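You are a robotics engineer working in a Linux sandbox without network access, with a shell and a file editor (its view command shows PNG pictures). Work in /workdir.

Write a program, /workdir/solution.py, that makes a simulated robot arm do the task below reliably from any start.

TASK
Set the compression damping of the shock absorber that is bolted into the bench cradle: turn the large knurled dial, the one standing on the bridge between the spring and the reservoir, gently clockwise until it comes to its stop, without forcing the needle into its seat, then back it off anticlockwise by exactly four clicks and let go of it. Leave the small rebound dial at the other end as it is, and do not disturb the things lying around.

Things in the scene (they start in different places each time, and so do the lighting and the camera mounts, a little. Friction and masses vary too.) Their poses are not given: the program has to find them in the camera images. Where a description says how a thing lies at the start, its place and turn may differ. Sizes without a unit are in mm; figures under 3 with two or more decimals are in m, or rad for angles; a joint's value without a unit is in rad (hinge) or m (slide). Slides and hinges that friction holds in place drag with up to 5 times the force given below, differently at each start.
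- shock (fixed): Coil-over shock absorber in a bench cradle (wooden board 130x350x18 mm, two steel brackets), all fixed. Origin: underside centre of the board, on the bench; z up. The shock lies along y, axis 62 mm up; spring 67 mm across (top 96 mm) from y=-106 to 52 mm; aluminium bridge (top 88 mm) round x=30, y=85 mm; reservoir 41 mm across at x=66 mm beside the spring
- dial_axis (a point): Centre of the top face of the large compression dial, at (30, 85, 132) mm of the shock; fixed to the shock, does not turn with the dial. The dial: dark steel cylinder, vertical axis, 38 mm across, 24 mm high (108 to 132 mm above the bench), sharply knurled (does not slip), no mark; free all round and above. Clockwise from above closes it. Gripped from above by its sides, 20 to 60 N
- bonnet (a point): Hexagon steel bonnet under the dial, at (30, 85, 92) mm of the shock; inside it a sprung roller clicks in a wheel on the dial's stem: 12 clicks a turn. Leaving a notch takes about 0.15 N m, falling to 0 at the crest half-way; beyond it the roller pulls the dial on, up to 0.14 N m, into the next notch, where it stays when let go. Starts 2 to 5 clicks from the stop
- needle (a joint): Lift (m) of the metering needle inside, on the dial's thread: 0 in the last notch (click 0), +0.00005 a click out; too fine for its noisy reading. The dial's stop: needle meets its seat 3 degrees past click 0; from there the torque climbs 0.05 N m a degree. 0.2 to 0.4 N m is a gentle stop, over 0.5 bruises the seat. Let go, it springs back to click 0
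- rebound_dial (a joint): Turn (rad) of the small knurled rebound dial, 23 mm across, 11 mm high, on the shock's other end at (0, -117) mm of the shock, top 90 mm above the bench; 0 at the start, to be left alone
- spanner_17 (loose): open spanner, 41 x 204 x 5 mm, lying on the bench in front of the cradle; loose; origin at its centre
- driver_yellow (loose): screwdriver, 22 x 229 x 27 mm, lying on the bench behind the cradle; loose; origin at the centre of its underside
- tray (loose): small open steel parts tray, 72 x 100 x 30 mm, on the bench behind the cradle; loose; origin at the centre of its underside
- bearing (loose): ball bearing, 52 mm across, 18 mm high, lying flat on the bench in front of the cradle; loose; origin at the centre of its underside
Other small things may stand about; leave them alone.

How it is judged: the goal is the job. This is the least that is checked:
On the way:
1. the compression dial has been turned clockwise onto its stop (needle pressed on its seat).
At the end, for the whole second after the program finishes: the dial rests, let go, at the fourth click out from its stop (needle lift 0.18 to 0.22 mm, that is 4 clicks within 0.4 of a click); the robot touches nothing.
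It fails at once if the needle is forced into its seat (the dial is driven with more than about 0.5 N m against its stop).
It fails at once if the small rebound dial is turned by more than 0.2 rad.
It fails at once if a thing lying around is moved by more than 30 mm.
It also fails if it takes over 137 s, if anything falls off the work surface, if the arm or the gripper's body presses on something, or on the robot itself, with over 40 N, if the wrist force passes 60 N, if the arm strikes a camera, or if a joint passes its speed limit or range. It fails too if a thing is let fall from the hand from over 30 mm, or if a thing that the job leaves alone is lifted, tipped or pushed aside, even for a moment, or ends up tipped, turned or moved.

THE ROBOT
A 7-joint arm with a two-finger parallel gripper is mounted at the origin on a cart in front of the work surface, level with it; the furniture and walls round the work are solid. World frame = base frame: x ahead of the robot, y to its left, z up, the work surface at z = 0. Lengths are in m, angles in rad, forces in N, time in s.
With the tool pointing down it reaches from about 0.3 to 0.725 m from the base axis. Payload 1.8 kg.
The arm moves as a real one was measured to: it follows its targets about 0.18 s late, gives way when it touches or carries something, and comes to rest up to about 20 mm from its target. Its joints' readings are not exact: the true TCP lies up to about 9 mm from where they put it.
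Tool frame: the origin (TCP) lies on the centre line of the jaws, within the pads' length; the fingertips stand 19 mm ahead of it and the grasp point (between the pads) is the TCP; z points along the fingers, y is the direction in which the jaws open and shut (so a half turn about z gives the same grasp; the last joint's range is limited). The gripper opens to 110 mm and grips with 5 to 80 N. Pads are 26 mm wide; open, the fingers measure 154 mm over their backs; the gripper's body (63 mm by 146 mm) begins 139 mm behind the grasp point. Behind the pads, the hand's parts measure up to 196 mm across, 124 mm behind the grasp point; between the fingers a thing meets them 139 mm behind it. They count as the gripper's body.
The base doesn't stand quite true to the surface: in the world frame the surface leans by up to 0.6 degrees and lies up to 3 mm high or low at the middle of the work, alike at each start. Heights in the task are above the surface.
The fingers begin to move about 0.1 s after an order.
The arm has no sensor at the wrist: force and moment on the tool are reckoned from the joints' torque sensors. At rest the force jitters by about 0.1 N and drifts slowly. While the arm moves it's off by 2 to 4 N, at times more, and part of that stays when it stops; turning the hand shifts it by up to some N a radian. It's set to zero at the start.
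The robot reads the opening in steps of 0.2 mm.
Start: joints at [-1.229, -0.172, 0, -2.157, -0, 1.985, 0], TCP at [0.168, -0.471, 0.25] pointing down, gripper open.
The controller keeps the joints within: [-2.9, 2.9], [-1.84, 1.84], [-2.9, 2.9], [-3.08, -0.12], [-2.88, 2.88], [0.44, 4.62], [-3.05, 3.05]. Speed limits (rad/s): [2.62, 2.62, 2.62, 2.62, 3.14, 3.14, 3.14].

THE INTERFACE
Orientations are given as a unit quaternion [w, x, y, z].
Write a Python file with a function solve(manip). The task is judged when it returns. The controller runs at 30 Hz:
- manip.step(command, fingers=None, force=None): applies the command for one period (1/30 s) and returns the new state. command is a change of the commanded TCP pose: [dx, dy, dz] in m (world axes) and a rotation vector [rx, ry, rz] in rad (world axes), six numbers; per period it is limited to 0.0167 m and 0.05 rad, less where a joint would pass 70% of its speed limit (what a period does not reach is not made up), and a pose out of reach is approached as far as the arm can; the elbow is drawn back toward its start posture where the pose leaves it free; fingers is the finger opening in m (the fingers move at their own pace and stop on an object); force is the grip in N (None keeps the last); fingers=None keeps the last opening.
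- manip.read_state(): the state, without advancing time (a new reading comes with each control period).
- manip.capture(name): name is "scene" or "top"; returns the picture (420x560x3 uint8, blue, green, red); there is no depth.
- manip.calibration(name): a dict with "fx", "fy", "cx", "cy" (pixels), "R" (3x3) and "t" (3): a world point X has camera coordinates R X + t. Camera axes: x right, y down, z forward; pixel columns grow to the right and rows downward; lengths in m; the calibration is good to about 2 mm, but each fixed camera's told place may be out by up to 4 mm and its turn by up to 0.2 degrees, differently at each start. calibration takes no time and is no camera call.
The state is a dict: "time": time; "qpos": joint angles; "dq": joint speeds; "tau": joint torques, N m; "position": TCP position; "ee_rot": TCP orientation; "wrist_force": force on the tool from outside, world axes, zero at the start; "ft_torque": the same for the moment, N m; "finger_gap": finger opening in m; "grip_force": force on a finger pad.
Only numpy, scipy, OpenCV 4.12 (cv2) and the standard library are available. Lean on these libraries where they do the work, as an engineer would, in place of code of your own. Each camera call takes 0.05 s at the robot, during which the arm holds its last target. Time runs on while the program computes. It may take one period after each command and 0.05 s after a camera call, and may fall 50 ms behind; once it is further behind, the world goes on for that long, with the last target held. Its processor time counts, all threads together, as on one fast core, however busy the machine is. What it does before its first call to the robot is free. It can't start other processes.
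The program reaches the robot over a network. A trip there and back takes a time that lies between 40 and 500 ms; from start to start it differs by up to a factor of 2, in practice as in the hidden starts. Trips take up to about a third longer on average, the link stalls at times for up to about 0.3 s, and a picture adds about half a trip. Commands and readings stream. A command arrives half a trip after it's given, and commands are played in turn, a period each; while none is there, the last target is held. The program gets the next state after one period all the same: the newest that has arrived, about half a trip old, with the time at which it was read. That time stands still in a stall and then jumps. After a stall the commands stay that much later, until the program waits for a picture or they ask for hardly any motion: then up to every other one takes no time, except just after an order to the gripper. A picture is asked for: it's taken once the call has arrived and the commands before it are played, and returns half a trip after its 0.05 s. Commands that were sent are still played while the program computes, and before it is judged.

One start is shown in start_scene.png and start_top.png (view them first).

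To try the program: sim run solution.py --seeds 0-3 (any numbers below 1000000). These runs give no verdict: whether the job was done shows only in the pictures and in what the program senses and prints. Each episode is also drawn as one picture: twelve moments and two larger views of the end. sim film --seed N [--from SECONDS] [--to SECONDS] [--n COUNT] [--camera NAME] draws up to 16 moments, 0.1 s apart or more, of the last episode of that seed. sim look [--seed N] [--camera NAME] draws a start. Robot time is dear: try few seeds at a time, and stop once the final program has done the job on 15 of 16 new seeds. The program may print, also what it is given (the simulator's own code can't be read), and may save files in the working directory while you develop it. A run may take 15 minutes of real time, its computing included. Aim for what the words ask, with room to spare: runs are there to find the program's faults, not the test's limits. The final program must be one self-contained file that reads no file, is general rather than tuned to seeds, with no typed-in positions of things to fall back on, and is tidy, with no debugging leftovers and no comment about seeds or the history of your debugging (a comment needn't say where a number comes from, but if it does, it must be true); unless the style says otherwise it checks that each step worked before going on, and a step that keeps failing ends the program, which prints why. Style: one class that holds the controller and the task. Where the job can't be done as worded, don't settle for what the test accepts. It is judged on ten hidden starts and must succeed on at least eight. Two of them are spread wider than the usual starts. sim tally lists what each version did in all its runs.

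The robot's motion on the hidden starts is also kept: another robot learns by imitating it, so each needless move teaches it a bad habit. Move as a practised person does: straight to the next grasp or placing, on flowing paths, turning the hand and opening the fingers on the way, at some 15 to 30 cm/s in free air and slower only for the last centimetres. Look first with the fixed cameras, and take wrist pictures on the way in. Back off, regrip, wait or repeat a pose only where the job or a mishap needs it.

View /workdir/start_scene.png

View /workdir/start_top.png

```bash
cd /workdir; ls -la; sim --help; sim run --help; sim look --help; sim film --help; nproc; python3 -V
```

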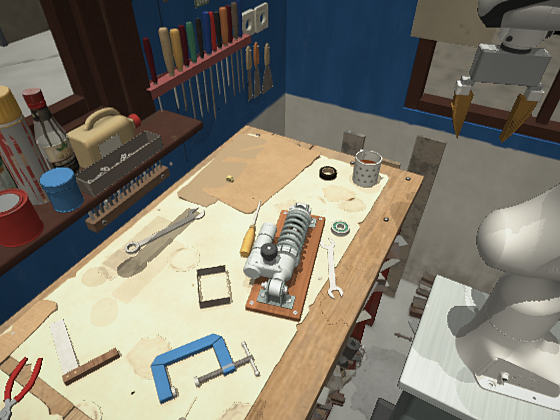

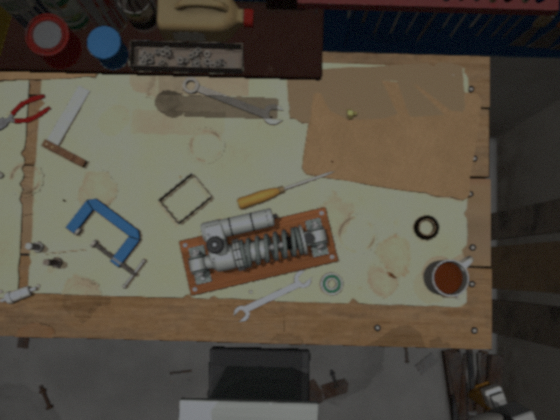

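```text
total 676
drwxr-xr-x  3 agent agent   4096 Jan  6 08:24 .
drwxr-xr-x 23 root  root    4096 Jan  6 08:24 ..
drwxr-xr-x  2 agent agent   4096 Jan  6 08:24 pics
-rw-r--r--  1 agent agent 362361 Jan  1  1970 start_scene.png
-rw-r--r--  1 agent agent 315300 Jan  1  1970 start_top.png
usage: sim [-h] {run,look,film,tally} ...

positional arguments:
  {run,look,film,tally}

options:
  -h, --help            show this help message and exit
usage: sim run [-h] [--seeds SEEDS] [--film] program

positional arguments:
  program

options:
  -h, --help     show this help message and exit
  --seeds SEEDS
  --film
usage: sim look [-h] [--seed SEED] [--camera CAMERA]

options:
  -h, --help       show this help message and exit
  --seed SEED
  --camera CAMERA
usage: sim film [-h] [--seed SEED] [--from START] [--to STOP] [--n N]
                [--camera CAMERA]

options:
  -h, --help       show this help message and exit
  --seed SEED
  --from START
  --to STOP
  --n N
  --camera CAMERA
4
Python 3.13.15
```

```bash
cd /workdir; mkdir -p data; cat > probe.py <<'E'
import numpy as np, cv2, pickle, time, os
def solve(m):
    d={}
    s=m.read_state()
    for n in ("top","scene"):
        d[n]=m.capture(n); d[n+"_cal"]=m.calibration(n)
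        print(n,d[n+"_cal"], m.read_state()["time"])
    d["s"]=s
    print(s)
    k=len(os.listdir("/workdir/data"))
    pickle.dump(d,open(f"/workdir/data/p{k:02d}.pkl","wb"))
E
time sim run probe.py --seeds 0-1; ls data pics; sim tally
```

```text
seed 0: ran (2.74 s)
  peaks (forces smoothed over 0.04 s; joint_speed as a share of its limit): {'wrist_N': 0.04, 'joint_speed': 0.0}
  printed:
    top {'fx': 612.9970317895451, 'fy': 612.9970317895451, 'cx': 281.11559329309785, 'cy': 220.50216063648188, 'R': array([[ 0.0040849 , -0.99996792,  0.00688984],
           [-0.996577  , -0.00463975, -0.08253941],
           [ 0.08256873, -0.00652909, -0.99656399]]), 't': array([-0.0368311 ,  0.57850814,  1.36980925])} 0.5083
    scene {'fx': 398.9356407578815, 'fy': 398.9356407578815, 'cx': 273.66856285239066, 'cy': 215.24474758616603, 'R': array([[-0.88388509, -0.46726843, -0.02018346],
           [-0.29230664,  0.58558557, -0.75607299],
           [ 0.36510818, -0.66238188, -0.65417602]]), 't': array([0.45037821, 0.27110622, 0.84930634])} 1.2
    {'time': 0.0, 'qpos': array([-1.22900178e+00, -1.72290768e-01,  3.54186221e-06, -2.16066178e+00,
           -3.52223040e-08,  1.98513808e+00,  3.51450514e-06]), 'dq': array([-0.00335625, -0.00132746, -0.0026266 ,  0.00015475,  0.00155968,
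            0.00517335,  0.00023194]), 'tau': array([-4.96867188e-02, -2.73602169e+01, -2.09893099e-01,  2.55529806e+01,
            7.62475195e-01,  2.72539710e+00,  1.69116282e-02]), 'position': array([ 0.1670883 , -0.46966438,  0.24856452]), 'ee_rot': array([-0.00093171,  0.81706024, -0.57655004, -0.00132094]), 'wrist_force': array([0., 0., 0.]), 'ft_torque': array([-0.00427795, -0.00276714, -0.00643472]), 'grip_force': 0.0, 'finger_gap': 0.110432}
seed 1: ran (2.43 s)
  peaks (forces smoothed over 0.04 s; joint_speed as a share of its limit): {'wrist_N': 0.04, 'joint_speed': 0.0}
  printed:
    top {'fx': 612.9970317895451, 'fy': 612.9970317895451, 'cx': 281.11559329309785, 'cy': 220.50216063648188, 'R': array([[-0.01940245, -0.99974174,  0.0118322 ],
           [-0.99813773,  0.01868406, -0.05806879],
           [ 0.05783272, -0.01293684, -0.99824246]]), 't': array([-0.04430116,  0.54754592,  1.38038346])} 0.375
    scene {'fx': 398.9356407578815, 'fy': 398.9356407578815, 'cx': 273.66856285239066, 'cy': 215.24474758616603, 'R': array([[-0.85842675, -0.5129189 , -0.0042091 ],
           [-0.3345891 ,  0.56615406, -0.75333904],
           [ 0.38878483, -0.64527807, -0.65761886]]), 't': array([0.48415259, 0.28646194, 0.84604024])} 0.9167
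    {'time': 0.0, 'qpos': array([-1.22899956e+00, -1.72288735e-01,  4.47500422e-07, -2.16066399e+00,
            5.91571159e-07,  1.98514395e+00, -8.71183188e-07]), 'dq': array([-2.86359484e-03, -7.62935540e-05,  3.80102927e-03,  3.06926530e-03,
            1.98257531e-03,  2.61609292e-03,  1.19713775e-03]), 'tau': array([-4.89753895e-02, -2.73549239e+01, -2.07348578e-01,  2.55592813e+01,
            7.67190102e-01,  2.72742997e+00,  1.68287546e-02]), 'position': array([ 0.16708839, -0.46966525,  0.24856298]), 'ee_rot': array([-0.0009317 ,  0.81706119, -0.57654869, -0.00131996]), 'wrist_force': array([0., 0., 0.]), 'ft_torque': array([ 0.00634985, -0.01452816,  0.0042983 ]), 'grip_force': 0.0, 'finger_gap': 0.110432}
2 run
data:
p00.pkl
p01.pkl

pics:
version 1, probe.py: 2 runs, on seeds 0-1; peak wrist force 0 N, highest fall 0 mm, largest shift of a thing to be left alone 0 mm
The program as it stands hasn't run.

real	0m6.903s
user	0m0.023s
sys	0m0.005s
```

```bash
cd /workdir; sim run probe.py --seeds 2-11 | grep seed; cat > v.py <<'E'
import pickle,cv2,numpy as np,glob
T=[];S=[]
for f in sorted(glob.glob('data/p*.pkl')):
    d=pickle.load(open(f,'rb'))
    T.append(cv2.resize(d['top'][150:340,140:400],None,fx=2,fy=2,interpolation=cv2.INTER_CUBIC))
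    S.append(cv2.resize(d['scene'][160:350,160:420],None,fx=2,fy=2,interpolation=cv2.INTER_CUBIC))
for n,A in(('t',T),('s',S)):
    cv2.imwrite(f'pics/m{n}.png',np.vstack([np.hstack(A[i:i+3]) for i in range(0,12,3)]))
E
python3 v.py; ls pics
```

View /workdir/pics/mt.png

View /workdir/pics/ms.png

```text
seed 2: ran (2.53 s)
seed 3: ran (2.56 s)
seed 4: ran (2.28 s)
seed 5: ran (2.66 s)
seed 6: ran (2.56 s)
seed 7: ran (2.24 s)
seed 8: ran (2.33 s)
seed 9: ran (2.94 s)
seed 10: ran (2.24 s)
seed 11: ran (2.84 s)
ms.png
mt.png
```

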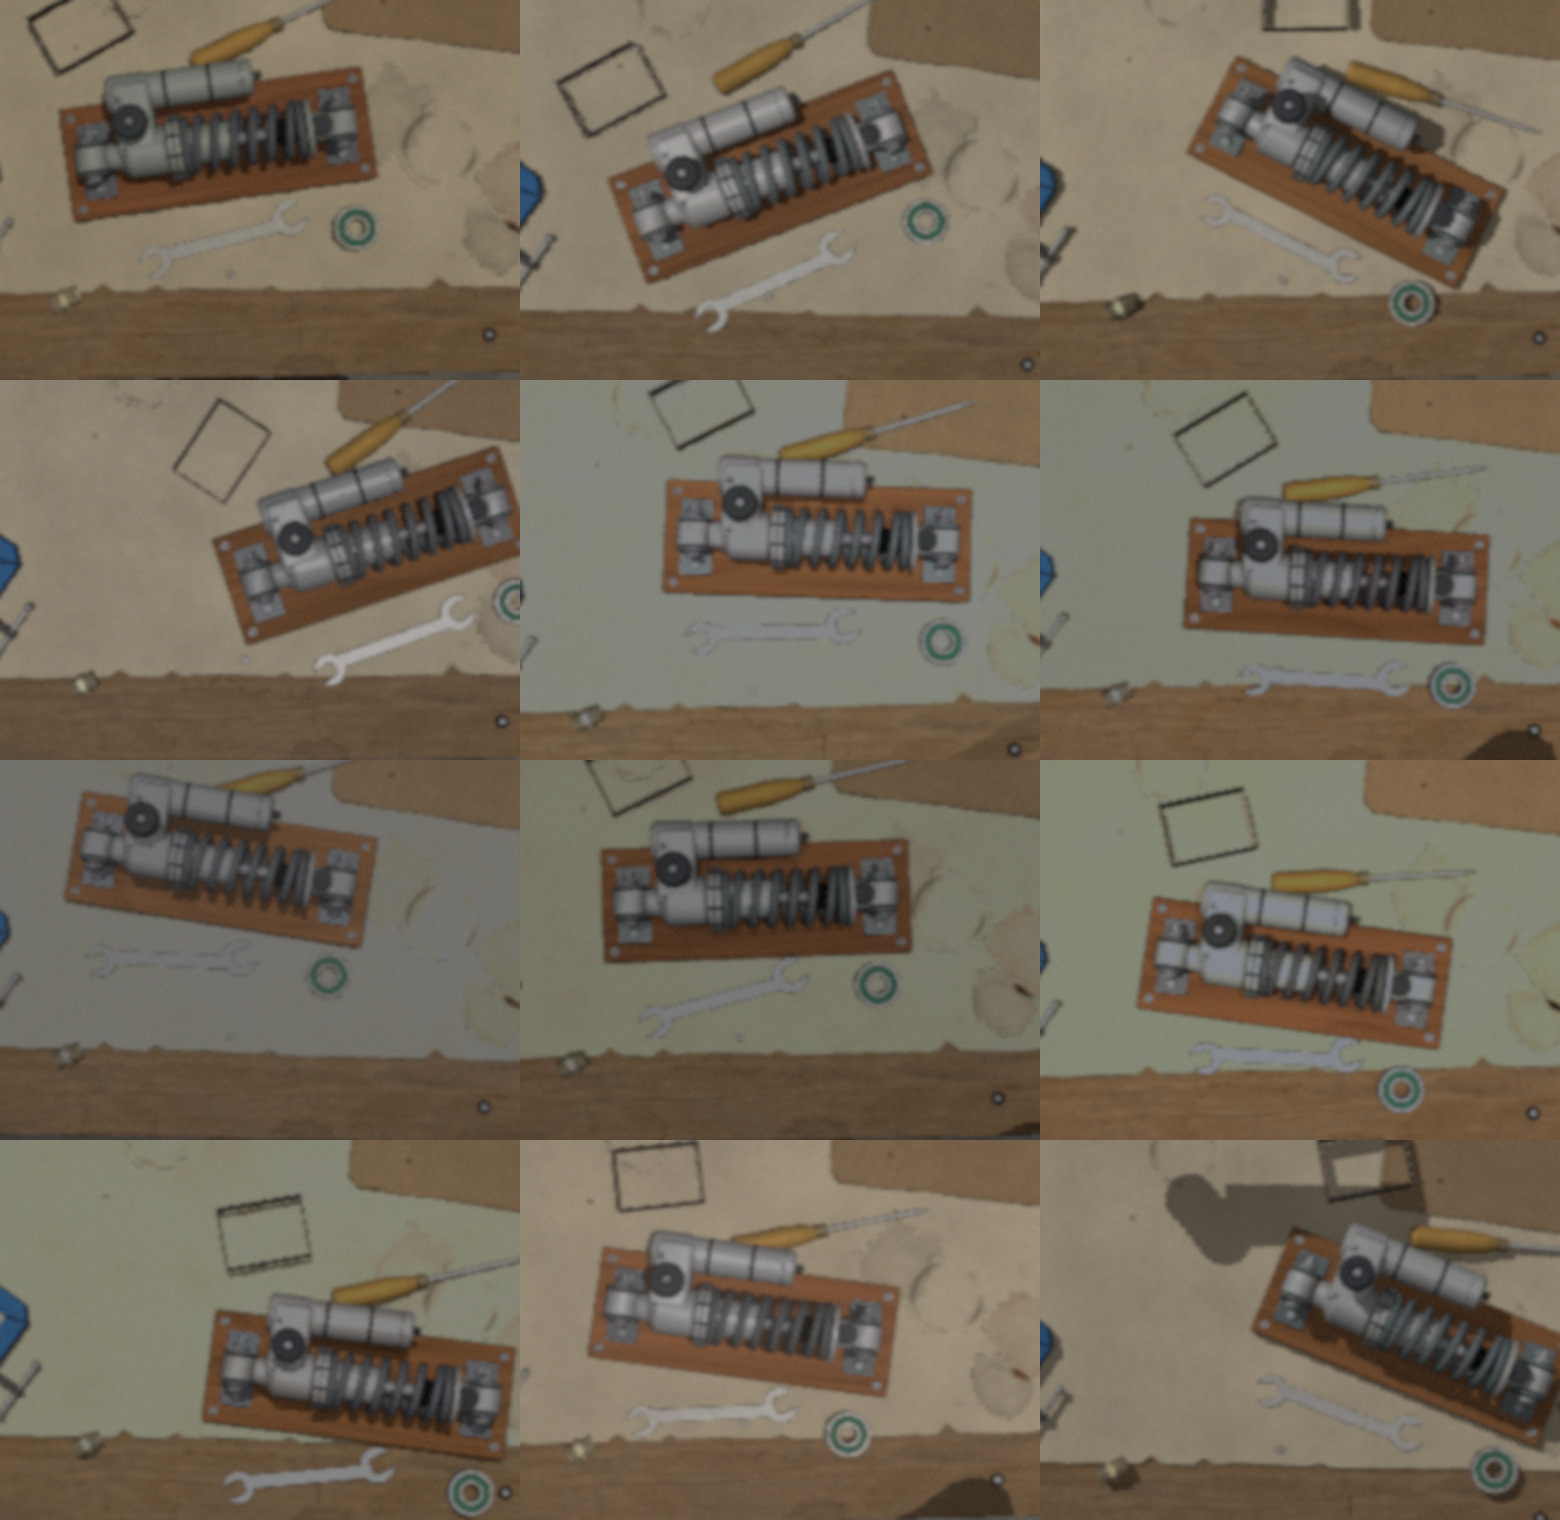

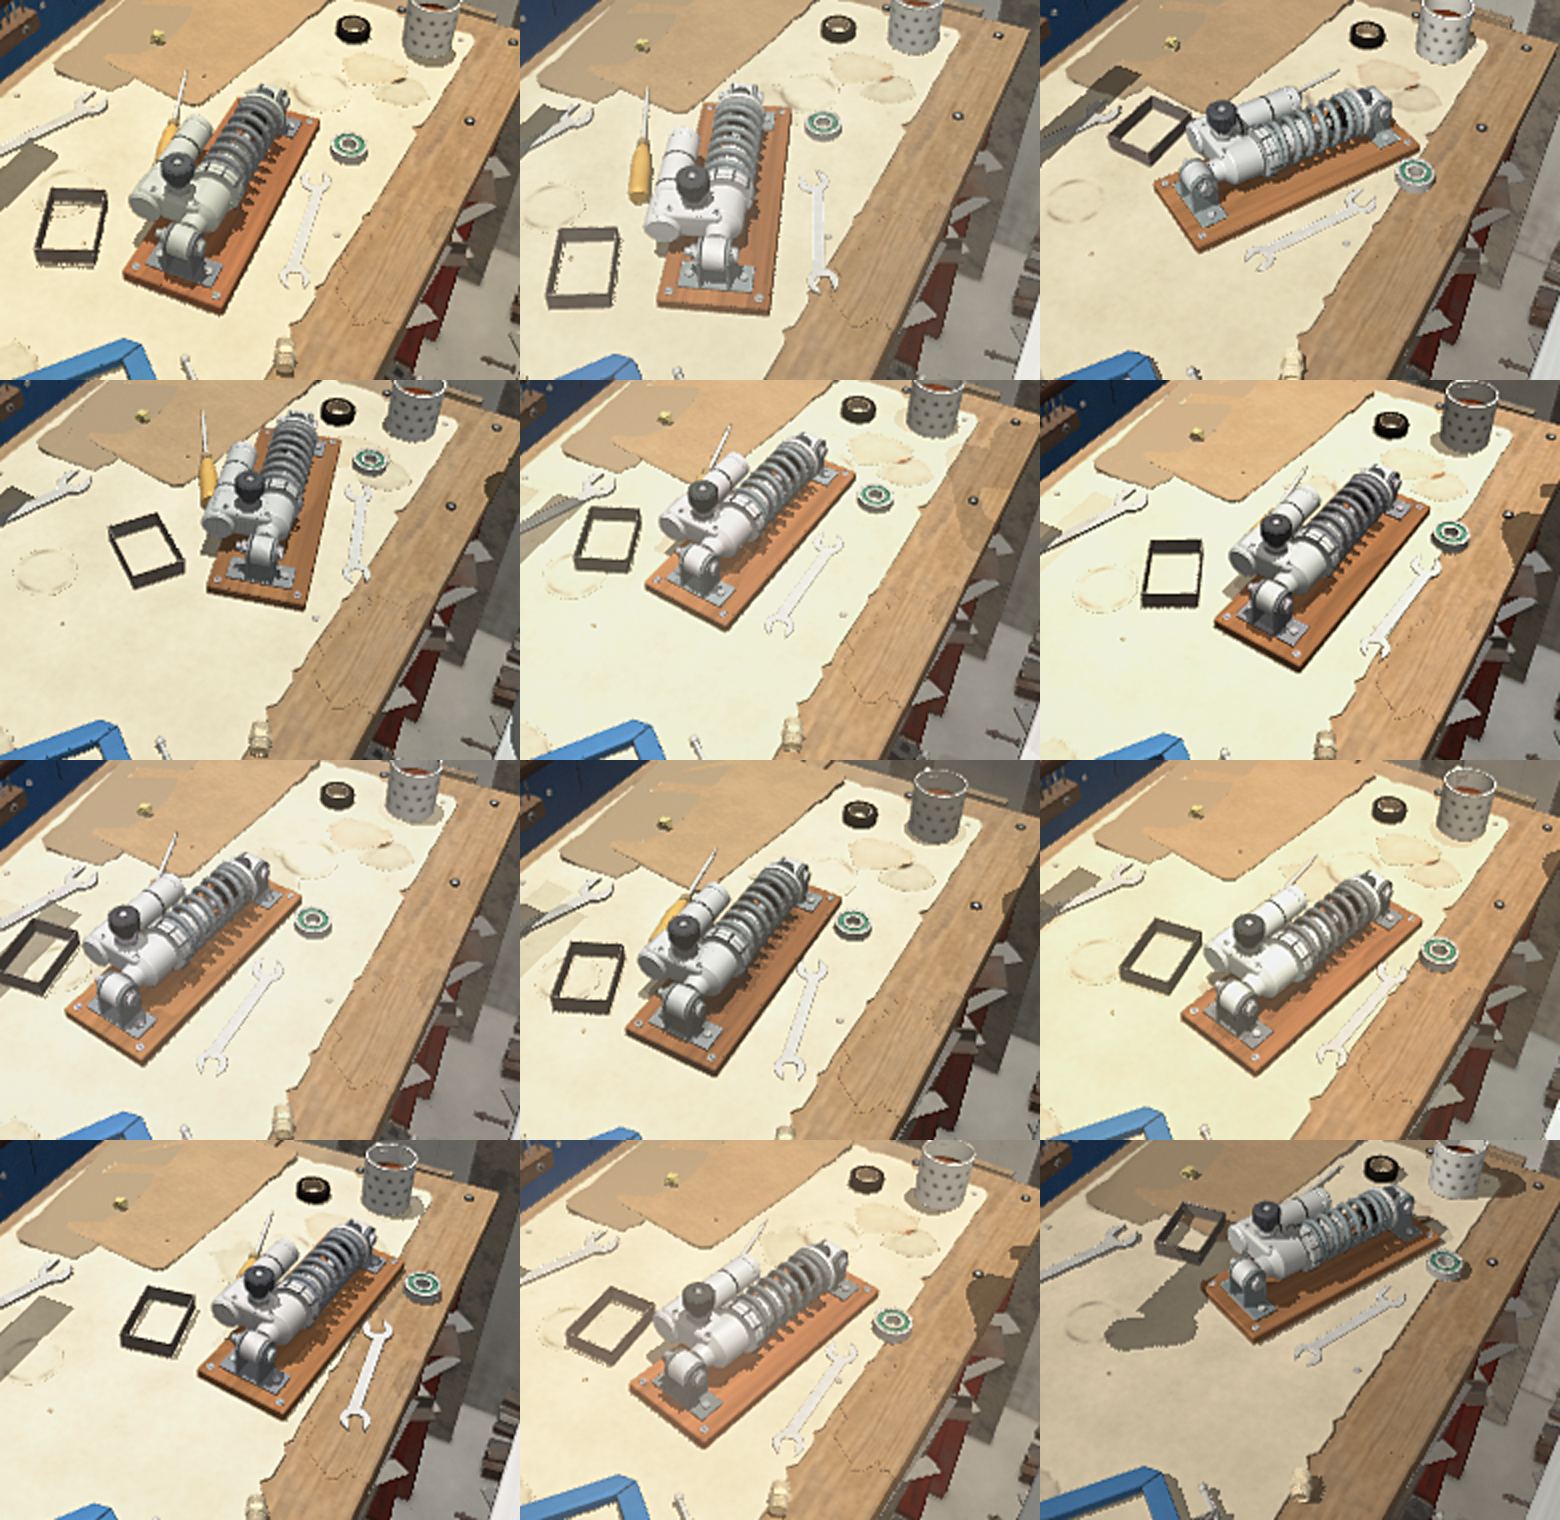

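```bash
cd /workdir; cat > per.py <<'E'
import numpy as np, cv2, pickle, glob, time
from scipy import optimize, ndimage
def project(cal,P):
    c=np.asarray(P)@np.asarray(cal['R']).T+cal['t']
    return c[...,:2]/c[...,2:]*[cal['fx'],cal['fy']]+[cal['cx'],cal['cy']]
def rectify(img,cal,centre,half,res,z):
    n=np.round(np.array(half)/res).astype(int)
    x,y=np.meshgrid(centre[0]+res*np.arange(-n[0],n[0]+1),centre[1]+res*np.arange(-n[1],n[1]+1),indexing='ij')
    P=np.dstack([x,y,np.full_like(x,z)])
    uv=project(cal,P).astype(np.float32)
    return cv2.remap(img,uv,None,cv2.INTER_LINEAR,borderMode=cv2.BORDER_REPLICATE),P[...,:2]
def board(img,cal):
    res=.005
    v,xy=rectify(img.astype(np.float32),cal,(.52,0),(.42,.55),res,.018)
    red=np.clip((v[...,2]-v[...,1])/(v[...,2]+v[...,1]+10),0,.3)
    g=res*np.arange(-40,41); X,Y=np.meshgrid(g,g,indexing='ij')
    out=[]
    for a in np.radians(np.arange(-180,180,5)):
        x=np.cos(a)*X+np.sin(a)*Y; y=-np.sin(a)*X+np.cos(a)*Y
        b=(abs(x)<.065)&(abs(y)<.175)
        s=(abs(x)<.034)&(abs(y)<.16)|(x>0)&(x<.087)&(y>-.04)&(y<.11)
        near=(abs(x)<.085)&(abs(y)<.195)|s
        w=b&~s
        T=(w/w.sum()-(near&~w)/(near&~w).sum()).astype(np.float32)
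        m=cv2.matchTemplate(red,T,cv2.TM_CCORR)
        _,sc,_,(j,i)=cv2.minMaxLoc(m)
        out.append((sc,a,xy[i+40,j+40]))
    out.sort(key=lambda o:-o[0])
    return out
if __name__=='__main__':
  A=[];B=[]
  for f in sorted(glob.glob('data/p*.pkl')):
    d=pickle.load(open(f,'rb'));t=time.process_time()
    o=board(d['top'],d['top_cal']); sc,a,c=o[0]
    flip=max(q[0] for q in o if np.cos(q[1]-a)<0)
    p=c+np.array([[np.cos(a),-np.sin(a)],[np.sin(a),np.cos(a)]])@[.03,.085]
    print(f,round(sc,3),round(flip,3),np.degrees(a).round(),c,p,time.process_time()-t)
    A.append(rectify(d['top'],d['top_cal'],p,(.05,.05),.0004,.132)[0][::-1,::-1])
    u=project(d['scene_cal'],[*p,.125]).round().astype(int)
    B.append(cv2.resize(d['scene'][u[1]-20:u[1]+21,u[0]-20:u[0]+21],(251,251),interpolation=cv2.INTER_NEAREST))
  cv2.imwrite('pics/z.png',np.vstack([np.hstack(A[:6]),np.hstack(B[:6]),np.hstack(A[6:12]),np.hstack(B[6:12])]))
E
python3 per.py
```

View /workdir/pics/z.png

```text
data/p00.pkl 0.13 0.083 5.0 [0.55 0.02] [0.5724776  0.10729122] 0.030644202999999925
data/p01.pkl 0.115 0.073 20.0 [0.54  0.005] [0.53911907 0.09513448] 0.02568722000000001
data/p02.pkl 0.114 0.072 -30.0 [ 0.53  -0.075] [ 0.59848076 -0.01638784] 0.02476802999999994
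data/p03.pkl 0.106 0.068 15.0 [ 0.535 -0.15 ] [ 0.54197816 -0.06013173] 0.025050258999999908
data/p04.pkl 0.127 0.087 -5.0 [ 0.565 -0.075] [0.60229408 0.00706188] 0.025114549999999847
data/p05.pkl 0.134 0.094 -5.0 [ 0.5   -0.065] [0.53729408 0.01706188] 0.02505906899999988
data/p06.pkl 0.1 0.067 -10.0 [0.6  0.02] [0.64430433 0.09849921] 0.025674698999999856
data/p07.pkl 0.129 0.093 0.0 [ 0.56 -0.02] [0.59  0.065] 0.026290029999999964
data/p08.pkl 0.138 0.095 -10.0 [ 0.495 -0.025] [0.53930433 0.05349921] 0.024821199000000016
data/p09.pkl 0.113 0.069 -5.0 [ 0.455 -0.12 ] [ 0.49229408 -0.03793812] 0.025102098999999933
data/p10.pkl 0.11 0.072 -10.0 [0.52 0.  ] [0.56430433 0.07849921] 0.023996159000000183
data/p11.pkl 0.112 0.07 -20.0 [ 0.525 -0.15 ] [ 0.58226249 -0.08038673] 0.02441691899999987
```

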